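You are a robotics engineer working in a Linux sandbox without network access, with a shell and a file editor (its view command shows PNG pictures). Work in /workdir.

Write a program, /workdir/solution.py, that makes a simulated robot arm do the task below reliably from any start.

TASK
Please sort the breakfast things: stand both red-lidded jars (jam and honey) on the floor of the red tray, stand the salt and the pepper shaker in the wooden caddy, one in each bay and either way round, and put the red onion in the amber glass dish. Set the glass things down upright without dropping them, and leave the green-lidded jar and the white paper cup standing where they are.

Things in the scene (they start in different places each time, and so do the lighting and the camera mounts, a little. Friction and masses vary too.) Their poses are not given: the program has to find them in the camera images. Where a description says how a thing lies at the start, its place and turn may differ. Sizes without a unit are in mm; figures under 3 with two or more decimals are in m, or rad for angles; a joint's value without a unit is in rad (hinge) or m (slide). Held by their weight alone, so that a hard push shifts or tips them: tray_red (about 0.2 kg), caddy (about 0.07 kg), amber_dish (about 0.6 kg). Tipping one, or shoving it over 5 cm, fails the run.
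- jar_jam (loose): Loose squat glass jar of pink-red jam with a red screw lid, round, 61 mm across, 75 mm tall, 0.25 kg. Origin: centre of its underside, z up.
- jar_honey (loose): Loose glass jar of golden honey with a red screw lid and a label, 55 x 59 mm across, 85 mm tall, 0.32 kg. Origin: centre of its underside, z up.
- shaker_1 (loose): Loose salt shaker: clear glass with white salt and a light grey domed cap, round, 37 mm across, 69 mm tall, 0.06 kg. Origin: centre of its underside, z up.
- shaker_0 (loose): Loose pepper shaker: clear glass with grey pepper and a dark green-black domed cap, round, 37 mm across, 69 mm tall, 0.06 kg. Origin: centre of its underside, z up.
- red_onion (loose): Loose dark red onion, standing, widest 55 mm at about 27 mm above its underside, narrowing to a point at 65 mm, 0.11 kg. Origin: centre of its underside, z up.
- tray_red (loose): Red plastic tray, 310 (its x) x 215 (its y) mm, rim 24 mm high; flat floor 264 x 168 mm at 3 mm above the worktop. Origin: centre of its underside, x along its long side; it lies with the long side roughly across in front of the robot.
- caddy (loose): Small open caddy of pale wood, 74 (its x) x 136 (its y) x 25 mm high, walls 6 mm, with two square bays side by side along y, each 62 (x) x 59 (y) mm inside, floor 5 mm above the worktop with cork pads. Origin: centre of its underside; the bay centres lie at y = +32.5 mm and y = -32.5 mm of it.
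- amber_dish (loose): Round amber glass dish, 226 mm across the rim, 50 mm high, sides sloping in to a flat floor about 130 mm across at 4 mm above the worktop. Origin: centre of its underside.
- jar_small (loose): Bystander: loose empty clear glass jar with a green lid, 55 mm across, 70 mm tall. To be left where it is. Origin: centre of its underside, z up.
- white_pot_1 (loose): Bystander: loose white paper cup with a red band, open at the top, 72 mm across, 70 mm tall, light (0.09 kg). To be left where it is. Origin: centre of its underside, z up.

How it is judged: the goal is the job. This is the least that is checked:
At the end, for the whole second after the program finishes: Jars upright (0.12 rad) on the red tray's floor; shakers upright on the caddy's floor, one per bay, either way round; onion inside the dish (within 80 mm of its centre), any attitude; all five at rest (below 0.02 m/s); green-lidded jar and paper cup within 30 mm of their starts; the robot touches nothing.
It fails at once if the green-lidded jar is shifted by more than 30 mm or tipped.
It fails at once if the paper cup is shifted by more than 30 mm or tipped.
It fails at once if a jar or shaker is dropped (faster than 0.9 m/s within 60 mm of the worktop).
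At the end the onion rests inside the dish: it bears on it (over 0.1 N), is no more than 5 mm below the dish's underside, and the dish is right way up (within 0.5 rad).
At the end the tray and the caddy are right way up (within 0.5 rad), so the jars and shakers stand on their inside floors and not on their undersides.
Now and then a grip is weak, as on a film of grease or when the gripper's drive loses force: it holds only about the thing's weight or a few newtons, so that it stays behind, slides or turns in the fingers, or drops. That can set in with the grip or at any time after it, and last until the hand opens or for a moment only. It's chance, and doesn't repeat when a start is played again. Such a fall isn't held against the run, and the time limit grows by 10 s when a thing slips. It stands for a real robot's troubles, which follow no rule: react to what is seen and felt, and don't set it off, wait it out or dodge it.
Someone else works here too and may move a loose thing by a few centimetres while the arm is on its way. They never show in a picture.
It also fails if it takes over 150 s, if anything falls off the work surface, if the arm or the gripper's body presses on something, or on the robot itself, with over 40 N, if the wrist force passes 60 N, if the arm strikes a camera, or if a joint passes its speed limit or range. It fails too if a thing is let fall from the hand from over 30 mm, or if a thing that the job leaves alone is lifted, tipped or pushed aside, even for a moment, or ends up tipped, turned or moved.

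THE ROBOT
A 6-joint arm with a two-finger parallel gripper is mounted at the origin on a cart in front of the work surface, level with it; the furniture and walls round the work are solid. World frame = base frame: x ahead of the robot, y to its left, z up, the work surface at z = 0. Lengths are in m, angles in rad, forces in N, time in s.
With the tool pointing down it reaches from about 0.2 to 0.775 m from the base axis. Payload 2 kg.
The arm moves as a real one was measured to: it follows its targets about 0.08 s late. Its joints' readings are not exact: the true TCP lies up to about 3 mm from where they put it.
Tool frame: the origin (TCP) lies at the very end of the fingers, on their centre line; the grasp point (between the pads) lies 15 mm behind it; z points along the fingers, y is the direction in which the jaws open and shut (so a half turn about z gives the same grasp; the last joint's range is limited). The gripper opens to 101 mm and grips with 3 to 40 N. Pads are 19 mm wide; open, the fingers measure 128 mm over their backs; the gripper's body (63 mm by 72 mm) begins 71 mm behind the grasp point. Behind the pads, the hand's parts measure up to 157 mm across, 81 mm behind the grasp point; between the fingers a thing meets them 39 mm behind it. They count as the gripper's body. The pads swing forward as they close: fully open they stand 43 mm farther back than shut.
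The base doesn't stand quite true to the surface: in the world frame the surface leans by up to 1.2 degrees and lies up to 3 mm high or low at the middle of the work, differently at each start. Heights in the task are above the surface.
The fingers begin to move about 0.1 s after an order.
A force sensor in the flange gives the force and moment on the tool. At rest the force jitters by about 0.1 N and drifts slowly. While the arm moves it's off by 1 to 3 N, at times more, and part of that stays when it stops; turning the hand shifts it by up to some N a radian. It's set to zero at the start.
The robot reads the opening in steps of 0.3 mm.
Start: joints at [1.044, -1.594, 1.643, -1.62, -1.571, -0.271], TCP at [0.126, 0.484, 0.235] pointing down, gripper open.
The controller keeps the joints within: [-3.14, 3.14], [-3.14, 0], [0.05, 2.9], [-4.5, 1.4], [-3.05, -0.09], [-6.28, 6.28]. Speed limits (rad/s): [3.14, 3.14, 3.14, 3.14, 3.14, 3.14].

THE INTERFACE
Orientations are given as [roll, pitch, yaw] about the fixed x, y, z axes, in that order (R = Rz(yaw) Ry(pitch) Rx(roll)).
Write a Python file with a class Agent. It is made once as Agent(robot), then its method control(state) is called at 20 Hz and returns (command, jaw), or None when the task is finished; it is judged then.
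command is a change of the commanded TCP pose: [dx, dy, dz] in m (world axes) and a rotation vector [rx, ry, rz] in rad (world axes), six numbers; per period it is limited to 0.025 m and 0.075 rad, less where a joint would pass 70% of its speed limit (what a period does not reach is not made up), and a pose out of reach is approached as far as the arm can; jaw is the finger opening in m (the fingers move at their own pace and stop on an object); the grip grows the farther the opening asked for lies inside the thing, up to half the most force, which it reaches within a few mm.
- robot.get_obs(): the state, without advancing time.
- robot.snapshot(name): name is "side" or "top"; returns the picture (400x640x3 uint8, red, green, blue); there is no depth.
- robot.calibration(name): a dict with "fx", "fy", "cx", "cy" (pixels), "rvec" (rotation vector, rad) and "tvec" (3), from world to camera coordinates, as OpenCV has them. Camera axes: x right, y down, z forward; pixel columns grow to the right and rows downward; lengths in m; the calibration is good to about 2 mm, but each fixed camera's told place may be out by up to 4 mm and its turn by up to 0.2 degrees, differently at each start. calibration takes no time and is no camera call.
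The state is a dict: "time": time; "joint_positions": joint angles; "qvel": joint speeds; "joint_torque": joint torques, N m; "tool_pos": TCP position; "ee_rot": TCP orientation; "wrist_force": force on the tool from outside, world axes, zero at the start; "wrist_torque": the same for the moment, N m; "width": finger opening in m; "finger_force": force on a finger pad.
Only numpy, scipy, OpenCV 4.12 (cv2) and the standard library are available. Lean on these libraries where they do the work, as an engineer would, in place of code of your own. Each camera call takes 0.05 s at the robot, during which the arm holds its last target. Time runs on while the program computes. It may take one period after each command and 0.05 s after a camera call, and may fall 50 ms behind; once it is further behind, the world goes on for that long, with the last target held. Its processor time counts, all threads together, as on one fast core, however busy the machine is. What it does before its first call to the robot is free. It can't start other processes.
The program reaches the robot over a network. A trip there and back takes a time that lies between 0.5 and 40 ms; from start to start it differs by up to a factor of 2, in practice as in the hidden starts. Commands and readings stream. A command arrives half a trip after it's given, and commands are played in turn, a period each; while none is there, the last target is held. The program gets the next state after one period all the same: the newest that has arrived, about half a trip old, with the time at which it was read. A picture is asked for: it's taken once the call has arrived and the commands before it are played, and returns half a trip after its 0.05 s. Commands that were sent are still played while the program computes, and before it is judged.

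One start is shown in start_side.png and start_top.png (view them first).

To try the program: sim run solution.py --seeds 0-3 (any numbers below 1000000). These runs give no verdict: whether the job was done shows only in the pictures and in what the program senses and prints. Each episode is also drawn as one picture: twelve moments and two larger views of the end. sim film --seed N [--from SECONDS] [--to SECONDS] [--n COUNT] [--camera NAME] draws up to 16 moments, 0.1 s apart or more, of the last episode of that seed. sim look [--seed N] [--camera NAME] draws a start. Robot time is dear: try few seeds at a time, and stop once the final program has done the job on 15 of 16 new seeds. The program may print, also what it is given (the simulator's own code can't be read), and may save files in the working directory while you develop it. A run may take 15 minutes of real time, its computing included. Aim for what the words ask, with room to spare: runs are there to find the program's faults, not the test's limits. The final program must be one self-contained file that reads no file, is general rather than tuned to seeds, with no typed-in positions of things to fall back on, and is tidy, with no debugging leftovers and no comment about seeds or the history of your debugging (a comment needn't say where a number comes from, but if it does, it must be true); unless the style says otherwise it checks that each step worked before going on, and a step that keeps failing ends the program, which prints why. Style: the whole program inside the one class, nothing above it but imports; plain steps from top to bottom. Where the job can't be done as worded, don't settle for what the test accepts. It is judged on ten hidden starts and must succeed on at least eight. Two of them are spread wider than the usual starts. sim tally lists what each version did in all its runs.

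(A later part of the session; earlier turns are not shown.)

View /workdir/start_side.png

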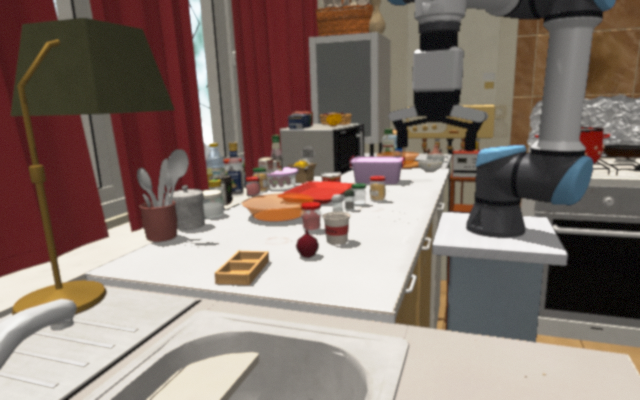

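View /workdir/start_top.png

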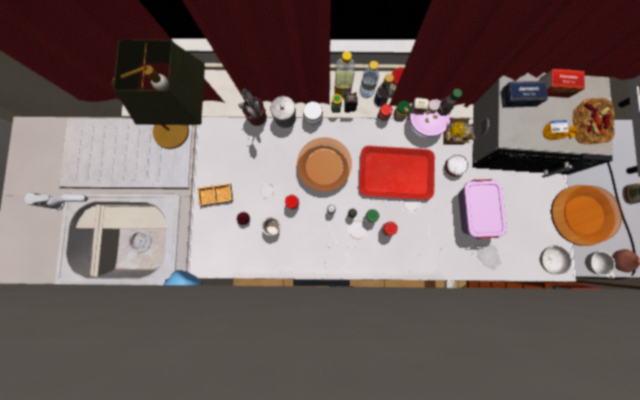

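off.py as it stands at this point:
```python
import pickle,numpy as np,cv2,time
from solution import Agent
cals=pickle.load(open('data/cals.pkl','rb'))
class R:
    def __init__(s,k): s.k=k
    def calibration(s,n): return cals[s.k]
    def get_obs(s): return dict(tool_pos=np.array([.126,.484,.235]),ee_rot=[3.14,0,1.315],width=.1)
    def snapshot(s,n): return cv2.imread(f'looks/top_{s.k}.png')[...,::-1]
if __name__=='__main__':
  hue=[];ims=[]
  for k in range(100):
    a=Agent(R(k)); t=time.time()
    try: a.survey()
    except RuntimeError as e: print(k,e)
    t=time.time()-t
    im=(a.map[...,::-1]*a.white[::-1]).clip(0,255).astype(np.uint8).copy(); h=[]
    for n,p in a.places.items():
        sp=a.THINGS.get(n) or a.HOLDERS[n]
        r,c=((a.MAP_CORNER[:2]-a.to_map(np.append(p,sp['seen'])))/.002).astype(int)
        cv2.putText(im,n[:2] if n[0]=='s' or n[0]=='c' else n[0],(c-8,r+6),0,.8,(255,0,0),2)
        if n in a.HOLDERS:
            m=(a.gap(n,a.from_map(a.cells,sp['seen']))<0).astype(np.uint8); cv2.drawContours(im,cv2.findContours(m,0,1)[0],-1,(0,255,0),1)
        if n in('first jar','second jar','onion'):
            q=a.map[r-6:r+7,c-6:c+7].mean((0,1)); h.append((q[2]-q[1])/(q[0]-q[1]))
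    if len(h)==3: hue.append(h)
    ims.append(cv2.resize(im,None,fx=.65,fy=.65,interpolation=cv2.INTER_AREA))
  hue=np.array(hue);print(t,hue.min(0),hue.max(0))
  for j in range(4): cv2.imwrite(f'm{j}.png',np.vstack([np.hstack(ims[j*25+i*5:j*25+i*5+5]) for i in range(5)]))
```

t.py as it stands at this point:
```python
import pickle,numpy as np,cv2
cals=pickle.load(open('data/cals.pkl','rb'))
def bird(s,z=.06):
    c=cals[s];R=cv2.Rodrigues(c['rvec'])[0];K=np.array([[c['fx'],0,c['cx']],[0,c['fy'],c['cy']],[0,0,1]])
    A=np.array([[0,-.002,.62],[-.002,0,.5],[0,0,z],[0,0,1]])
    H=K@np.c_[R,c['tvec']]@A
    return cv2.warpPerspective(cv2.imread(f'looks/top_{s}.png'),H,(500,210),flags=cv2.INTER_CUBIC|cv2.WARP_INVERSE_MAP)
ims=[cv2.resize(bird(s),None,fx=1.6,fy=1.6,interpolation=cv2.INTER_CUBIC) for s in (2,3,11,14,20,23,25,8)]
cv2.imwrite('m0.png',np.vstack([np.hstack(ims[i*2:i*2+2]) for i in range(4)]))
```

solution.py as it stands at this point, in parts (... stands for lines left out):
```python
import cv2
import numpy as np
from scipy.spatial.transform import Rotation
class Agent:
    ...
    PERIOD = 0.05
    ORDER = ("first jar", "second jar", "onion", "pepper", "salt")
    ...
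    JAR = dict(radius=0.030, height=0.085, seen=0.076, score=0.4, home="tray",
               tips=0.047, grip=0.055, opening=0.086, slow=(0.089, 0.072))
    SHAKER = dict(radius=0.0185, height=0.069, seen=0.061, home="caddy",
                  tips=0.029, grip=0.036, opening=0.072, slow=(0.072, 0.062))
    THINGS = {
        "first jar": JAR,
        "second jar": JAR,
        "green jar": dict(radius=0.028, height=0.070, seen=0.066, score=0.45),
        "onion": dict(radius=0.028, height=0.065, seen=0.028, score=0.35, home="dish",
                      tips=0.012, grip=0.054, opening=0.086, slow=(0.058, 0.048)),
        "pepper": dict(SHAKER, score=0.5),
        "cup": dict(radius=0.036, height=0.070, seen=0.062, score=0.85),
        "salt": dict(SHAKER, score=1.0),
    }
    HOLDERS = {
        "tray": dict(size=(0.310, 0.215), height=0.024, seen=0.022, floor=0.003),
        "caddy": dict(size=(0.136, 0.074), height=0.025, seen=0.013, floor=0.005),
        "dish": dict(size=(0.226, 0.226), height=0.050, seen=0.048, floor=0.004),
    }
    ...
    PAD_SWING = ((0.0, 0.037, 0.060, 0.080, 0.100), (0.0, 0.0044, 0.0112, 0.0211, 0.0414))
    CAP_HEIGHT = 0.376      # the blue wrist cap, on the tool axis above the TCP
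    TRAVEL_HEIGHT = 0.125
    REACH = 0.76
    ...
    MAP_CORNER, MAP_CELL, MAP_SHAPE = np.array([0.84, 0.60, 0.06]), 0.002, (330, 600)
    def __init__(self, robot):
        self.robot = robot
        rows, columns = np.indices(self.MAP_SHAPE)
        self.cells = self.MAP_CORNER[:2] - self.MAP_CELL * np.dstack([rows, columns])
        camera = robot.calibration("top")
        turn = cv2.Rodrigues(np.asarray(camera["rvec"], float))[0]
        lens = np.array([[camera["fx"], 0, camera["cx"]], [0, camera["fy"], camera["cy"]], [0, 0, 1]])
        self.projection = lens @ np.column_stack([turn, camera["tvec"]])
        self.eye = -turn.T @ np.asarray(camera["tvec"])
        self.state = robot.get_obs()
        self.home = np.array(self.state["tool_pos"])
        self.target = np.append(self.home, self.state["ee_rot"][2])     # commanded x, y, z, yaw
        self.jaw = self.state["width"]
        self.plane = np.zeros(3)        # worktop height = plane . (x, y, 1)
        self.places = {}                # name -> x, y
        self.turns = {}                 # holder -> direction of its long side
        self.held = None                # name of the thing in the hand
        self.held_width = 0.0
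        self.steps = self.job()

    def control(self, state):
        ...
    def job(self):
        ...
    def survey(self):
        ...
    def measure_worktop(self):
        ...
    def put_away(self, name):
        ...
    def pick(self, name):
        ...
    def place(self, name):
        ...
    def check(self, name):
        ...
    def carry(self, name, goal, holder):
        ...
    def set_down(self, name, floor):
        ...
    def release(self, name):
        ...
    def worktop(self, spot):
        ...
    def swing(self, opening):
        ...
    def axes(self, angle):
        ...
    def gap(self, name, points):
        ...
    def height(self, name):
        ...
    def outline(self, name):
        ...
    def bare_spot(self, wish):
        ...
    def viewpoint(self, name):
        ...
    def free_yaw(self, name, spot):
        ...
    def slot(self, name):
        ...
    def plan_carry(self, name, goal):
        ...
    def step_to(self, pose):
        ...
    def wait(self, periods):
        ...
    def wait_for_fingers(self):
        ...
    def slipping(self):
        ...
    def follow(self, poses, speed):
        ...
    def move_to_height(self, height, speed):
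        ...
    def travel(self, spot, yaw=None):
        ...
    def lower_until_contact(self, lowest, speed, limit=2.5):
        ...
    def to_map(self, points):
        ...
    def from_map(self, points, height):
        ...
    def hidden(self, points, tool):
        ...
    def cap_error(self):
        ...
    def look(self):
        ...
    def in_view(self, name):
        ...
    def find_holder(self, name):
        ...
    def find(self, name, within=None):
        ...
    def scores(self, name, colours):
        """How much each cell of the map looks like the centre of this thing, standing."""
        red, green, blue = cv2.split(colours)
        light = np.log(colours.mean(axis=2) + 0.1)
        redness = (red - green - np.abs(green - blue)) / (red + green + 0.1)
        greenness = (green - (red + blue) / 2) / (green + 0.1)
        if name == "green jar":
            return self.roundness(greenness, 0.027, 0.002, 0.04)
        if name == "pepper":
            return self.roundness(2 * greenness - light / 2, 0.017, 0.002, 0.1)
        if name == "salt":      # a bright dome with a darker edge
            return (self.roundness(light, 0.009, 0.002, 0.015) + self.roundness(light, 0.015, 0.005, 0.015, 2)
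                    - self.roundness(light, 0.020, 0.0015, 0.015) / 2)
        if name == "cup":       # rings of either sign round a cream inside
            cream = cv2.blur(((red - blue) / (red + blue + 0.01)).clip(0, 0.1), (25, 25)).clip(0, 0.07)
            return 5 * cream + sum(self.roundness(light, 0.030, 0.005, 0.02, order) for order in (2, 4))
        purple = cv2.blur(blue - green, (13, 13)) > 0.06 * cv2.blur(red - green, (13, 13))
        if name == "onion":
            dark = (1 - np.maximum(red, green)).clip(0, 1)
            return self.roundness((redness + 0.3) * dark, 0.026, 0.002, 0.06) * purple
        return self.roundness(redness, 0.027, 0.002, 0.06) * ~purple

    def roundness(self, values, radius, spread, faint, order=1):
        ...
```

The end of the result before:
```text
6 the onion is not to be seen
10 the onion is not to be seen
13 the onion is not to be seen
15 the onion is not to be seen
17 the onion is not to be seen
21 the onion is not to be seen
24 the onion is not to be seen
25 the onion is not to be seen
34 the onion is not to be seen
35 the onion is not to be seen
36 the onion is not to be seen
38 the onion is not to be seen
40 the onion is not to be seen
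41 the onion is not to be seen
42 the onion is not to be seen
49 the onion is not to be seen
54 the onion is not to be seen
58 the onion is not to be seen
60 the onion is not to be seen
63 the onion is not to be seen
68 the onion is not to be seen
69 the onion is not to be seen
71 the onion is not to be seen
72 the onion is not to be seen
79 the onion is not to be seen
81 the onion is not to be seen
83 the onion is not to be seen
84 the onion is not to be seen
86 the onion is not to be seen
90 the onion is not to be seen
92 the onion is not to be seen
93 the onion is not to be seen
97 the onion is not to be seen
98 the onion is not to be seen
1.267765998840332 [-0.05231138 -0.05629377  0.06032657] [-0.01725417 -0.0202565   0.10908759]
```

```bash
cd /workdir; sed -i 's/purple = cv2.blur(blue - green, (13, 13)) > 0.06 \* cv2.blur(red - green, (13, 13))/purple = cv2.blur(blue - green, (13, 13)) > 0/; s/        self.robot = robot/        cv2.setNumThreads(1)\n        self.robot = robot/' solution.py; sed -i 's/hue.max(0))/hue.max(0),np.sort(hue[:,2])[:8],np.sort(hue[:,:2].ravel())[-8:])/' off.py; python3 off.py
```

View /workdir/m2.png

```text
71 the onion is not to be seen
1.0970509052276611 [-0.05231138 -0.05629377  0.00348245] [-0.01725417 -0.0202565   0.10908759] [0.00348245 0.01168934 0.01277443 0.01703724 0.01896178 0.01973955
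 0.02365179 0.02505443] [-0.02125732 -0.02077085 -0.02050576 -0.02032808 -0.0202565  -0.02023557
 -0.01971806 -0.01725417]
```

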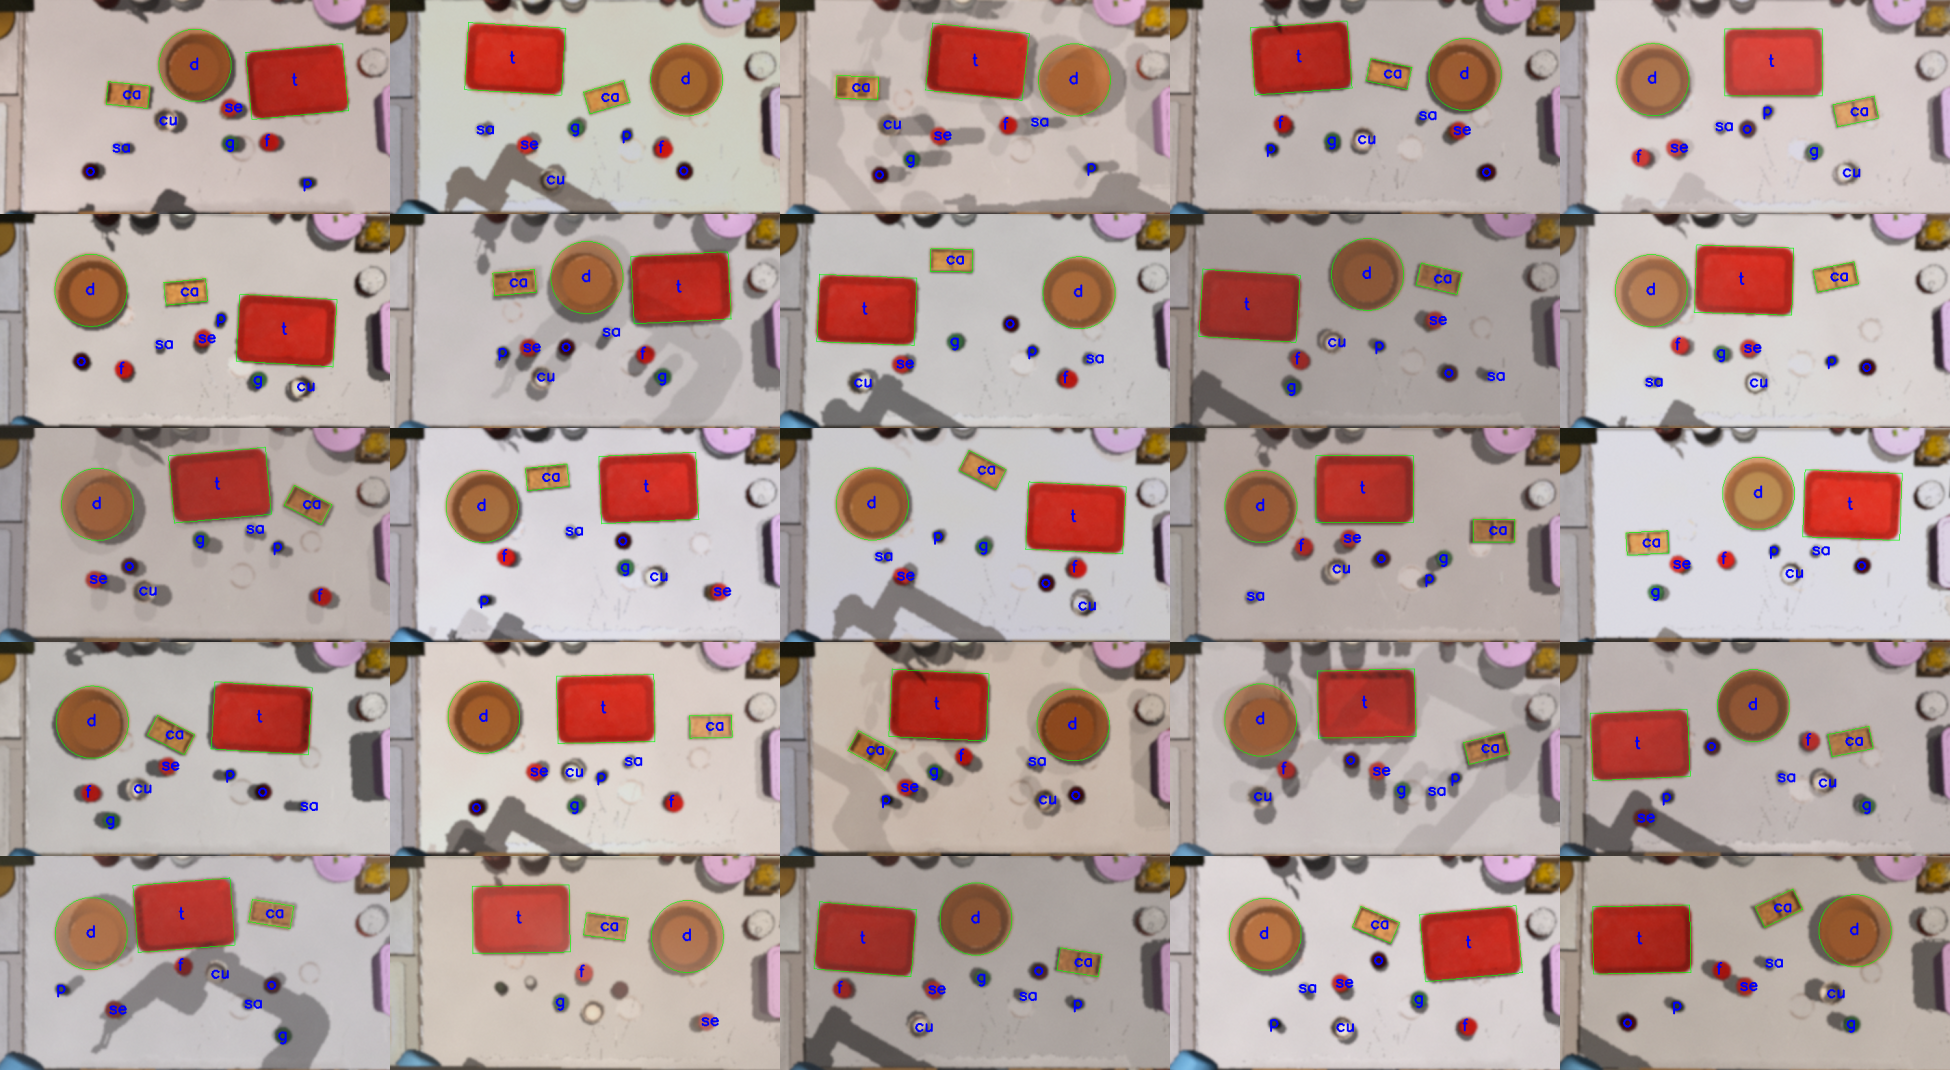

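```bash
cd /workdir; cat > t.py <<'E'
from off import *
import solution
out=[]
for k in range(100):
    a=Agent(R(k)); a.look(); red,green,blue=cv2.split(a.map)
    sc=a.roundness((red - green - np.abs(green - blue)) / (red + green + 0.1),.027,.002,.03)
    ok=(np.linalg.norm(a.cells,axis=2)<.7)&(a.cells[...,0]>.22)&(abs(a.cells[...,1])<.5)
    for n in a.HOLDERS: ok&=a.gap(n,a.cells)>.02
    h=[]
    for j in range(4):
        r,c=np.unravel_index(np.argmax(sc*ok),sc.shape); q=a.map[r-6:r+7,c-6:c+7].mean((0,1)); h.append(((q[2]-q[1])/(q[0]-q[1]),q[0]-q[1],sc[r,c],k)); ok&=np.linalg.norm(a.cells-a.cells[r,c],axis=2)>.05
    out.append(sorted(h[:3])+h[3:])
o=np.array(out);np.set_printoptions(precision=3,suppress=True)
j=o[:,:2].reshape(-1,4);print(j[np.argsort(j[:,1])[:8]]);j=o[:,2];print(j[np.argsort(j[:,0])[:10]],j[:,1].max(),o[:,:3,2].min(),o[:,3,2].max())
E
python3 t.py
```

```text
[[-0.076  0.103  0.307 71.   ]
 [-0.031  0.259  0.858 69.   ]
 [-0.028  0.35   0.871 70.   ]
 [-0.024  0.423  0.919 70.   ]
 [-0.032  0.479  0.869 20.   ]
 [-0.043  0.486  0.846 71.   ]
 [-0.041  0.548  0.901 35.   ]
 [-0.037  0.556  0.899 86.   ]]
[[-0.03   0.409  0.799 71.   ]
 [ 0.004  0.175  0.549 34.   ]
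 [ 0.014  0.128  0.461 41.   ]
 [ 0.014  0.156  0.49  35.   ]
 [ 0.018  0.155  0.51  21.   ]
 [ 0.019  0.161  0.487 17.   ]
 [ 0.019  0.2    0.577 36.   ]
 [ 0.025  0.175  0.48  93.   ]
 [ 0.029  0.155  0.5   86.   ]
 [ 0.03   0.147  0.535 60.   ]] 0.40884459018707275 0.3071022629737854 0.251849889755249
```

```bash
cd /workdir; python3 - <<'E'
s=open('solution.py').read()
s=s.replace("""        purple = cv2.blur(blue - green, (13, 13)) > 0
""","""        # The onion's red is duller and bluer than a lid's.
        purple = np.tanh(cv2.blur(blue - green - 0.12 * (red - green - 0.24), (13, 13)) / 0.015)
""").replace("0.002, 0.06) * purple","0.002, 0.06) * (0.8 + 0.2 * purple)").replace("0.002, 0.06) * ~purple","0.002, 0.06) * (0.8 - 0.2 * purple)").replace("score=0.35, home","score=0.28, home")
open('solution.py','w').write(s)
E
python3 off.py
cat > devtail.py <<'E'


import pickle, os, time as _t
Base = Agent
class Agent(Base):
    def __init__(s, robot):
        s.log=[]; s.looks=[]; s.ev=[]; s.tag=''
        super().__init__(robot)
    def say(s,*a):
        print('%.1f'%s.state['time'],*a)
    def control(s, st):
        try: out=super().control(st)
        except Exception:
            import traceback; print(traceback.format_exc()); out=None
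        s.log.append((st,s.target.copy(),s.jaw,s.held))
        if out is None:
            s.say('END', 'plane',(s.plane*1000).round(1))
            key='%.4f'%s.robot.calibration('top')['tvec'][0]
            pickle.dump((s.log,s.looks,s.plane,s.projection,s.eye,s.white,{n:s.robot.calibration(n) for n in('top','side')},s.robot.snapshot('side')),open('/workdir/data/run_%s.pkl'%key,'wb')); print('key',key)
        return out
    def look(s,*a):
        old={k:v.copy() for k,v in s.places.items()}
        f=super().look(*a)
        for k in f:
            if k in old and np.linalg.norm(old[k]-s.places[k])>.009: s.say('  moved',k,((s.places[k]-old[k])*1000).round(),'hand',(s.target[:2]-old[k]).round(2))
        s.looks.append((s.state['time'],(s.map*s.white).clip(0,255).astype(np.uint8),{k:v.copy() for k,v in s.places.items()},dict(s.turns),f,s.target.copy(),s.held))
        return f
    def cap_error(s):
        e=super().cap_error(); s.say('cap',(e*1000).round(1)); return e
    def pick(s,name):
        r=yield from super().pick(name); s.say('pick',name,r,'w %.1f f %.1f'%(s.state['width']*1000,s.state['finger_force']),s.target.round(3)); return r
    def set_down(s,name,*a):
        z=s.target[2]; r=yield from super().set_down(name,*a); s.say('down',name,'from %.3f'%z,r if r is None else round(r*1000,1),s.target.round(3)); return r
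E
cat > run.sh <<'E'
cd /workdir; cat solution.py devtail.py > dev.py; sim run dev.py --seeds $1
E
bash run.sh 0-1
```

```text
0.8244345188140869 [-0.05231138 -0.05629377 -0.07888789] [-0.01725417 -0.0202565   0.10908759] [-0.07888789  0.00348245  0.01168934  0.01277443  0.01703724  0.0183063
  0.01973955  0.02365179] [-0.02125732 -0.02077085 -0.02050576 -0.02032808 -0.0202565  -0.02023557
 -0.01971806 -0.01725417]
seed 0: ran (105.07 s, 0.66 s of it while the program computed)
  peaks (forces smoothed over 0.04 s; joint_speed as a share of its limit): {'wrist_N': 27.86, 'joint_speed': 0.52}
  printed:
    2.0 cap [2.4 2.2]
    6.2 cap [2.  1.6]
    10.9 cap [2.5 1.9]
    20.8 pick first jar None w 56.8 f 17.2 [0.286 0.341 0.044 1.3  ]
    30.4 down first jar from 0.112 2.4 [ 0.616 -0.346  0.042  1.3  ]
    38.2 pick second jar None w 54.8 f 17.9 [0.383 0.266 0.043 1.3  ]
    46.7 down second jar from 0.113 1.7 [ 0.626 -0.246  0.042  1.3  ]
    53.1 pick onion None w 52.8 f 17.3 [ 0.418 -0.095  0.005  1.3  ]
    60.2 down onion from 0.081 1.9 [0.645 0.004 0.012 1.3  ]
    67.3 pick pepper None w 36.1 f 18.0 [ 0.426 -0.288  0.025  1.3  ]
    75.9 down pepper from 0.107 1.4 [0.635 0.286 0.037 1.3  ]
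    82.2 pick salt None w 36.1 f 17.7 [0.469 0.112 0.029 2.   ]
    83.8 down salt from 0.076 41.0 [0.469 0.112 0.07  2.   ]
    salt: it slipped
    88.7 pick salt None w 36.1 f 17.8 [0.47  0.11  0.029 2.   ]
    90.3 down salt from 0.076 41.0 [0.47 0.11 0.07 2.  ]
    salt: it slipped
    95.3 pick salt None w 36.1 f 17.8 [0.47  0.111 0.029 2.   ]
    100.4 down salt from 0.081 1.2 [0.603 0.229 0.036 1.4  ]
    Done.
    103.7 END plane [-1.3 10.9  3.5]
    key 0.0187
seed 1: ran (87.76 s, 0.69 s of it while the program computed)
  peaks (forces smoothed over 0.04 s; joint_speed as a share of its limit): {'wrist_N': 26.67, 'joint_speed': 0.45}
  printed:
    1.9 cap [-2.5  4.2]
    6.9 cap [-1.9  3.8]
    11.6 cap [-1.6  3.4]
    20.8 pick first jar None w 58.5 f 17.8 [0.481 0.189 0.036 1.3  ]
    22.4 down first jar from 0.078 33.9 [0.481 0.189 0.071 1.3  ]
    first jar: it slipped
    27.8 pick first jar None w 55.4 f 19.0 [0.481 0.189 0.036 1.3  ]
    33.8 down first jar from 0.083 1.7 [ 0.639 -0.068  0.038  1.3  ]
    40.5 pick second jar None w 51.1 f 18.3 [ 0.455 -0.077  0.037  1.5  ]
    45.7 down second jar from 0.084 0.8 [0.63  0.031 0.038 1.5  ]
    52.2 pick onion None w 52.8 f 17.0 [ 0.426 -0.165  0.003  1.5  ]
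    58.6 down onion from 0.076 2.7 [ 0.598 -0.322  0.007  1.5  ]
    65.1 pick pepper None w 36.1 f 17.9 [ 0.432 -0.265  0.025  2.4  ]
    72.4 down pepper from 0.074 1.2 [0.506 0.35  0.03  2.4  ]
    78.4 pick salt None w 36.1 f 18.1 [0.401 0.36  0.025 2.4  ]
    83.4 down salt from 0.074 1.0 [0.508 0.285 0.03  1.9  ]
    Done.
    86.3 END plane [-20.9  -1.2   9.4]
    key 0.0092
seed 0 drawn, picture: /workdir/pics/film_5_0.png
seed 1 drawn, picture: /workdir/pics/film_5_1.png
2 run
```

View /workdir/pics/film_5_0.png

```bash
cd /workdir; cat > tr.py <<'E'
import pickle,sys,numpy as np
log=pickle.load(open(f'data/run_{sys.argv[1]}.pkl','rb'))[0]
np.set_printoptions(precision=4,suppress=True)
for st,t,j,h in log:
    if float(sys.argv[2])<=st['time']<=float(sys.argv[3]): print('%.2f'%st['time'],st['tool_pos'],'%.4f j%.0f w%.1f f%.1f'%(t[2],j*1000,st['width']*1000,st['finger_force']),st['wrist_force'].round(1),st['wrist_torque'].round(2),h)
E
python3 tr.py 0.0187 82 83.9; echo; python3 tr.py 0.0092 20.3 22.5
cat > lk.py <<'E'
import pickle,sys,numpy as np,cv2
d=pickle.load(open(f'data/run_{sys.argv[1]}.pkl','rb'));looks=d[1];eye=d[4];pl=d[2]
from solution import Agent as A
sel=[l for l in looks if float(sys.argv[2])<=l[0]<=float(sys.argv[3])]
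ims=[]
for t,m,pl_,tu,f,tg,h in sel:
    im=m[...,::-1].copy()
    for n,p in pl_.items():
        z=(A.THINGS.get(n) or A.HOLDERS[n])['seen']+pl@[*p,1]; q=eye[:2]+(p-eye[:2])*(eye[2]-.06)/(eye[2]-z)
        r,c=((A.MAP_CORNER[:2]-q)/.002).round().astype(int); cv2.circle(im,(c,r),2,(0,255,0) if n in f else (255,0,255),-1)
    cv2.putText(im,'%.1f'%t,(5,20),0,.7,(255,255,0),2); ims.append(im)
k=3 if len(ims)>4 else 2
while len(ims)%k: ims.append(ims[0]*0)
o=np.vstack([np.hstack(ims[i:i+k]) for i in range(0,len(ims),k)])
cv2.imwrite('m0.png',cv2.resize(o,None,fx=1800/o.shape[1],fy=1800/o.shape[1],interpolation=cv2.INTER_CUBIC))
E
python3 lk.py 0.0187 0 200
```

View /workdir/m0.png

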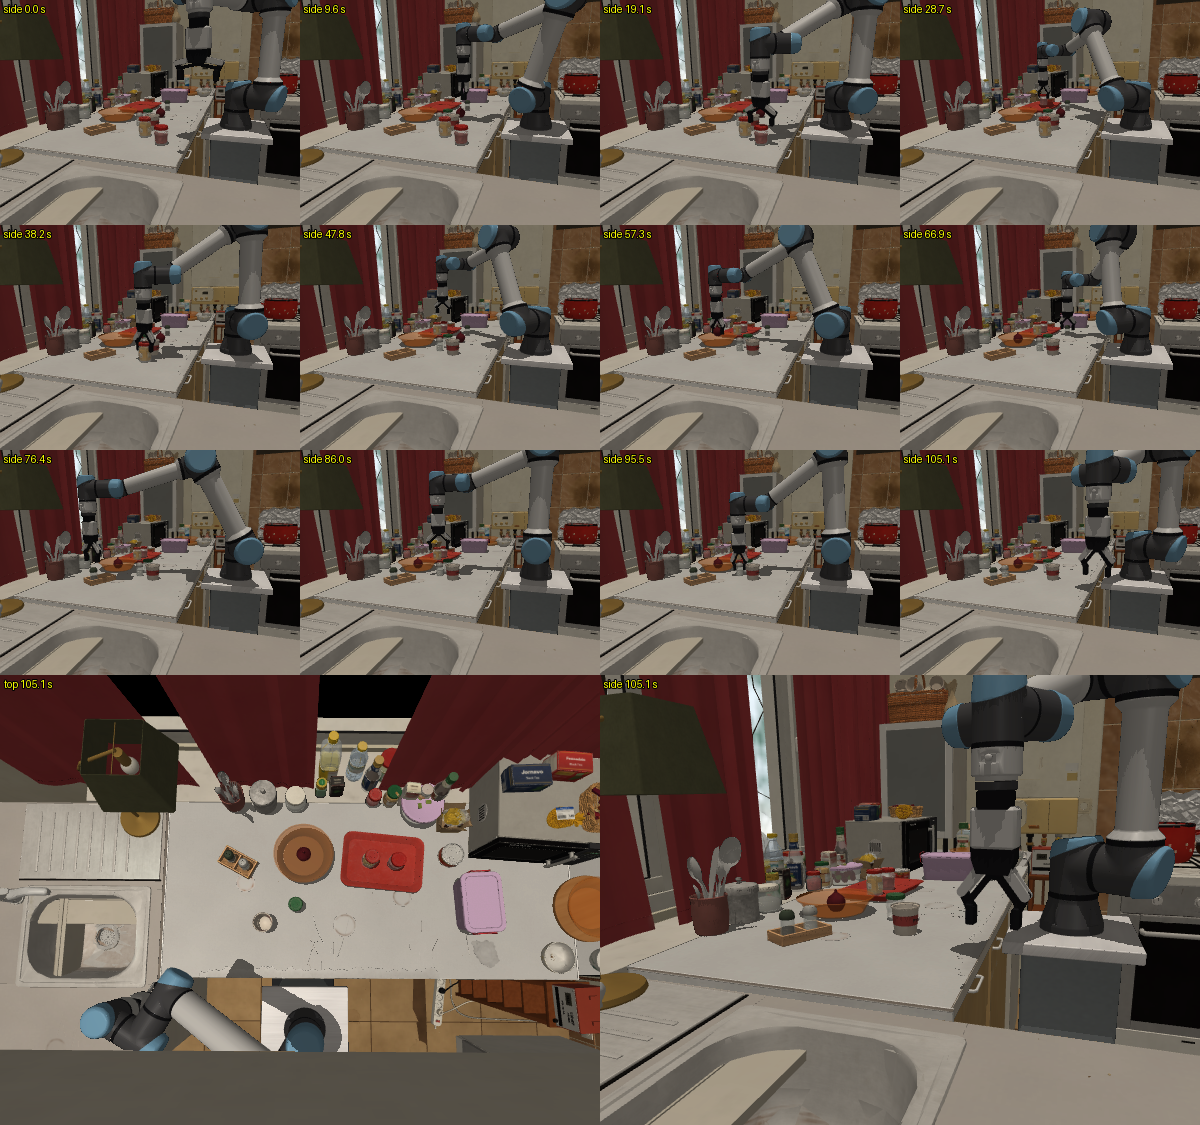

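```text
82.01 [0.4687 0.1119 0.0289] 0.0289 j21 w36.4 f9.3 [-7.6 -0.6 12.4] [-0.08  0.98 -0.  ] None
82.06 [0.4688 0.1119 0.0291] 0.0289 j21 w36.1 f17.7 [-5.2 -0.4  4.6] [ 0.    0.48 -0.  ] None
82.11 [0.4688 0.1119 0.0291] 0.0289 j21 w36.1 f17.7 [-4.9 -0.3  4.7] [ 0.01  0.44 -0.01] None
82.16 [0.4688 0.1119 0.0291] 0.0291 j21 w36.1 f17.7 [-5.2 -0.5  4.6] [ 0.    0.44 -0.01] salt
82.21 [0.4688 0.1119 0.0291] 0.0303 j21 w36.1 f18.3 [-4.1 -0.2  2.6] [ 0.02  0.1  -0.  ] salt
82.26 [0.4687 0.1119 0.0291] 0.0331 j21 w36.6 f5.9 [-4.1 -0.3 -0.4] [-0.02  0.14 -0.  ] salt
82.31 [0.4686 0.1119 0.0297] 0.0376 j21 w36.9 f3.0 [-4.2  0.1 -0.3] [ 0.01  0.12 -0.02] salt
82.36 [0.4685 0.1119 0.0315] 0.0437 j21 w36.9 f2.6 [-3.9 -0.5 -1.6] [ 0.01  0.11 -0.  ] salt
82.41 [0.4684 0.1119 0.0348] 0.0507 j21 w36.9 f2.2 [-5.  -0.  -1.9] [ 0.01  0.12 -0.  ] salt
82.46 [0.4684 0.1119 0.0398] 0.0580 j21 w36.6 f2.3 [-4.3 -0.5 -1.1] [-0.02  0.18 -0.01] salt
82.51 [0.4685 0.1118 0.0461] 0.0650 j21 w36.4 f2.4 [-4.2 -1.3 -1.1] [-0.03  0.15 -0.  ] salt
82.56 [0.4686 0.1118 0.0531] 0.0712 j21 w34.9 f1.3 [-4.5 -1.   0.3] [ 0.02  0.09 -0.  ] salt
82.61 [0.4687 0.1119 0.0602] 0.0757 j21 w33.8 f1.7 [-4.  -0.3 -0. ] [0.   0.09 0.02] salt
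82.66 [0.4688 0.1118 0.0669] 0.0746 j21 w25.6 f3.3 [-5.4 -0.4  3. ] [-0.13  0.42 -0.01] salt
82.71 [0.469  0.1118 0.0723] 0.0735 j21 w21.3 f0.0 [-4.5 -1.2  0.7] [-0.05  0.15  0.01] salt
82.76 [0.4692 0.1119 0.0746] 0.0724 j21 w21.0 f0.0 [-3.8 -0.7  1. ] [-0.01  0.11  0.  ] salt
82.81 [0.4691 0.1119 0.0743] 0.0713 j21 w21.0 f0.0 [-4.1 -0.9 -0.2] [-0.02  0.16 -0.01] salt
82.86 [0.4688 0.1119 0.0733] 0.0702 j21 w21.0 f0.0 [-3.9 -0.4 -0.1] [-0.02  0.16 -0.02] salt
82.91 [0.4687 0.1119 0.0721] 0.0691 j21 w21.0 f0.0 [-4.1 -0.4  0.2] [-0.02  0.13  0.  ] salt
82.96 [0.4687 0.1119 0.071 ] 0.0680 j21 w21.0 f0.0 [-4.1 -0.2  0.2] [-0.01  0.13 -0.  ] salt
83.01 [0.4687 0.1119 0.0699] 0.0702 j21 w21.0 f3.6 [-4.9  0.1  7.1] [ 0.03  0.35 -0.  ] salt
83.06 [0.4692 0.1118 0.0695] 0.0702 j21 w21.0 f10.4 [-8.9 -0.4 21.3] [-0.07  1.74 -0.  ] salt
83.11 [0.4691 0.1118 0.0699] 0.0702 j21 w21.0 f2.7 [-5.3 -0.1  6.3] [-0.02  0.62 -0.01] salt
83.16 [0.4689 0.1119 0.0702] 0.0702 j21 w21.0 f0.1 [-4.  -0.3  0.9] [-0.02  0.2  -0.  ] salt
83.21 [0.4688 0.1119 0.0702] 0.0702 j60 w21.0 f0.0 [-4.  -0.5  0.2] [-0.01  0.12 -0.01] None
83.26 [0.4688 0.1119 0.0702] 0.0702 j60 w21.0 f0.1 [-3.7 -0.4  0.4] [-0.02  0.08  0.  ] None
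83.31 [0.4687 0.1119 0.0702] 0.0702 j60 w21.0 f0.1 [-3.4 -0.2  0.4] [-0.03  0.07 -0.01] None
83.36 [0.4687 0.1119 0.0702] 0.0702 j60 w25.0 f0.0 [-4.  -0.6  0.4] [-0.01  0.16 -0.01] None
83.41 [0.4687 0.1119 0.0702] 0.0702 j60 w31.2 f0.0 [-4.1 -0.1  0.7] [-0.02  0.15 -0.01] None
83.46 [0.4687 0.1119 0.0702] 0.0702 j60 w37.8 f0.0 [-4.  -0.4  0.3] [-0.01  0.16 -0.  ] None
83.51 [0.4687 0.1119 0.0702] 0.0702 j60 w44.0 f0.0 [-4.1 -0.3  0.4] [-0.01  0.16  0.01] None
83.56 [0.4687 0.1119 0.0702] 0.0702 j60 w50.3 f0.0 [-4.1 -0.2  0.5] [-0.    0.15 -0.  ] None
83.61 [0.4687 0.1119 0.0702] 0.0702 j60 w56.8 f0.0 [-4.  -0.2  0.4] [ 0.    0.15 -0.01] None
83.66 [0.4687 0.1119 0.0702] 0.0702 j60 w59.9 f0.0 [-4.  -0.2  0.6] [-0.01  0.14 -0.  ] None
83.71 [0.4687 0.1119 0.0702] 0.0702 j60 w59.9 f0.0 [-4.2 -0.2  0.5] [-0.02  0.14  0.  ] None
83.76 [0.4687 0.1119 0.0702] 0.0706 j72 w59.9 f0.0 [-4.  -0.2  0.3] [-0.01  0.16 -0.01] None
83.81 [0.4687 0.1119 0.0702] 0.0723 j72 w59.9 f0.0 [-4.1 -0.3  0.4] [-0.01  0.13 -0.01] None
83.86 [0.4686 0.1119 0.0704] 0.0765 j72 w59.9 f0.0 [-4.2 -0.  -0.1] [-0.    0.13 -0.01] None

20.31 [0.4809 0.1888 0.0364] 0.0364 j40 w86.1 f0.0 [ 0.1  0.1 -0.3] [ 0.01 -0.01 -0.01] None
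20.36 [0.4809 0.1888 0.0364] 0.0364 j40 w86.1 f0.0 [-0.3  0.3 -0.2] [0.   0.01 0.01] None
20.41 [0.481  0.1888 0.0364] 0.0364 j40 w86.1 f0.0 [ 0.3  0.2 -0.1] [-0.01 -0.    0.  ] None
20.46 [0.481  0.1888 0.0364] 0.0364 j40 w82.1 f0.0 [ 0.3  0.2 -0.4] [-0.   -0.02  0.01] None
20.51 [0.481  0.1888 0.0364] 0.0364 j40 w75.8 f0.0 [ 0.5  0.2 -0.5] [-0.02 -0.01  0.  ] None
20.56 [0.481  0.1888 0.0364] 0.0364 j40 w69.3 f0.0 [ 0.1 -0.1 -0.7] [ 0.   -0.03 -0.  ] None
20.61 [0.4811 0.1888 0.0365] 0.0364 j40 w63.0 f1.1 [ 3.2 -1.2  1.8] [-0.26 -0.96 -0.01] None
20.66 [0.4813 0.1888 0.0368] 0.0364 j40 w58.8 f15.9 [-2.6 -1.2 15.4] [-0.18  0.88 -0.01] None
20.71 [0.4815 0.1889 0.037 ] 0.0364 j40 w58.5 f17.7 [-1.5 -0.5  9.4] [-0.06  0.61  0.  ] None
20.76 [0.4814 0.1889 0.0371] 0.0367 j40 w58.5 f17.8 [-1.7 -0.5  9.7] [-0.06  0.58  0.01] first jar
20.81 [0.4814 0.1889 0.0371] 0.0379 j40 w58.5 f17.9 [-1.5 -0.6  9.4] [-0.05  0.53  0.  ] first jar
20.86 [0.4813 0.1888 0.037 ] 0.0405 j40 w58.5 f17.2 [ 0.7 -0.6 -1.1] [-0.04 -0.17  0.02] first jar
20.91 [0.481  0.1888 0.0374] 0.0450 j40 w59.1 f7.4 [-0.3 -0.4 -1.4] [-0.01 -0.05  0.04] first jar
20.96 [0.4808 0.1888 0.039 ] 0.0510 j40 w58.8 f4.4 [ 0.2  0.2 -1.2] [-0.01 -0.01  0.02] first jar
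21.01 [0.4807 0.1887 0.0423] 0.0579 j40 w55.7 f6.3 [-0.7  1.6 -1.5] [ 0.15  0.28 -0.03] first jar
21.06 [0.4807 0.1887 0.0471] 0.0650 j40 w55.7 f5.9 [-0.3 -0.6 -1.4] [-0.03  0.04 -0.01] first jar
21.11 [0.4807 0.1888 0.0532] 0.0719 j40 w55.7 f6.4 [-0.4  0.7 -1.4] [0.04 0.15 0.01] first jar
21.16 [0.4808 0.1888 0.0601] 0.0779 j40 w55.7 f6.5 [ 0.3  0.8 -1.4] [ 0.04  0.14 -0.01] first jar
21.21 [0.4809 0.1888 0.0671] 0.0768 j40 w53.4 f0.4 [-1.3  0.2 -0.9] [ 0.02  0.24 -0.01] first jar
21.26 [0.4811 0.1888 0.0735] 0.0757 j40 w44.6 f0.0 [-0.3  0.9  1.1] [-0.03  0.02  0.01] first jar
21.31 [0.4815 0.1889 0.0766] 0.0746 j40 w40.0 f0.0 [0.3 0.3 1.4] [ 0.01 -0.03 -0.01] first jar
21.36 [0.4814 0.1889 0.0765] 0.0735 j40 w40.0 f0.0 [0.  0.2 0.1] [ 0.01  0.02 -0.  ] first jar
21.41 [0.4812 0.1888 0.0755] 0.0724 j40 w40.0 f0.0 [ 0.3 -0.   0.1] [-0.01 -0.    0.  ] first jar
21.46 [0.481  0.1888 0.0743] 0.0713 j40 w40.0 f0.0 [-0.2  0.6  0.5] [ 0.01 -0.01  0.01] first jar
21.51 [0.481  0.1888 0.0732] 0.0702 j40 w40.0 f0.0 [-0.1  0.3 -0.2] [-0.02 -0.01  0.01] first jar
21.56 [0.481  0.1888 0.072 ] 0.0691 j40 w40.0 f0.0 [0.4 0.1 0.5] [ 0. -0. -0.] first jar
21.61 [0.481  0.1888 0.0709] 0.0680 j40 w40.0 f0.0 [-0.1 -0.1  0.7] [-0. -0.  0.] first jar
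21.66 [0.4813 0.1889 0.0703] 0.0706 j40 w40.3 f11.7 [-5.  -0.3 23.8] [-0.05  2.16  0.03] first jar
21.71 [0.4818 0.189  0.0702] 0.0706 j40 w40.3 f15.7 [-6.6 -0.6 31.5] [-0.06  2.72  0.05] first jar
21.76 [0.4817 0.189  0.0707] 0.0706 j40 w40.0 f2.2 [0.2 0.9 5. ] [ 0.22  0.05 -0.03] first jar
21.81 [0.4813 0.1889 0.0708] 0.0706 j40 w40.0 f0.2 [0.9 0.2 1. ] [ 0.02 -0.17 -0.02] first jar
21.86 [0.4812 0.1888 0.0708] 0.0706 j79 w40.0 f0.3 [0.7 0.8 1.2] [ 0.03 -0.17 -0.02] None
21.91 [0.4812 0.1888 0.0708] 0.0706 j79 w40.0 f0.5 [0.7 0.4 1.1] [ 0.06 -0.18 -0.02] None
21.96 [0.4811 0.1888 0.0707] 0.0706 j79 w40.0 f0.6 [0.7 0.5 1.5] [ 0.06 -0.18 -0.01] None
22.01 [0.481  0.1888 0.0707] 0.0706 j79 w44.0 f0.0 [0.3 0.4 0.2] [ 0.01  0.02 -0.  ] None
22.06 [0.481  0.1888 0.0706] 0.0706 j79 w50.3 f0.0 [0.  0.3 0.2] [-0.01  0.01  0.  ] None
22.11 [0.481  0.1888 0.0706] 0.0706 j79 w56.8 f0.0 [0.3 0.5 0.4] [-0.01  0.01 -0.01] None
22.16 [0.481  0.1888 0.0706] 0.0706 j79 w63.0 f0.0 [0.3 0.4 0.5] [ 0.    0.01 -0.  ] None
22.21 [0.481  0.1888 0.0706] 0.0706 j79 w69.3 f0.0 [0.3 0.4 0.5] [-0.01  0.01  0.01] None
22.26 [0.481  0.1888 0.0706] 0.0706 j79 w75.8 f0.0 [0.3 0.6 0.5] [0.01 0.01 0.01] None
22.31 [0.481  0.1888 0.0706] 0.0706 j79 w79.0 f0.0 [0.3 0.3 0.2] [-0.   -0.01  0.  ] None
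22.36 [0.481  0.1888 0.0706] 0.0706 j79 w79.0 f0.0 [0.4 0.3 0.5] [-0.   -0.01  0.01] None
22.41 [0.481  0.1888 0.0706] 0.0710 j86 w79.0 f0.0 [0.2 0.5 0.3] [ 0.01 -0.01  0.  ] None
22.46 [0.481  0.1888 0.0706] 0.0728 j86 w79.0 f0.0 [0.5 0.1 0.2] [ 0. -0. -0.] None
```

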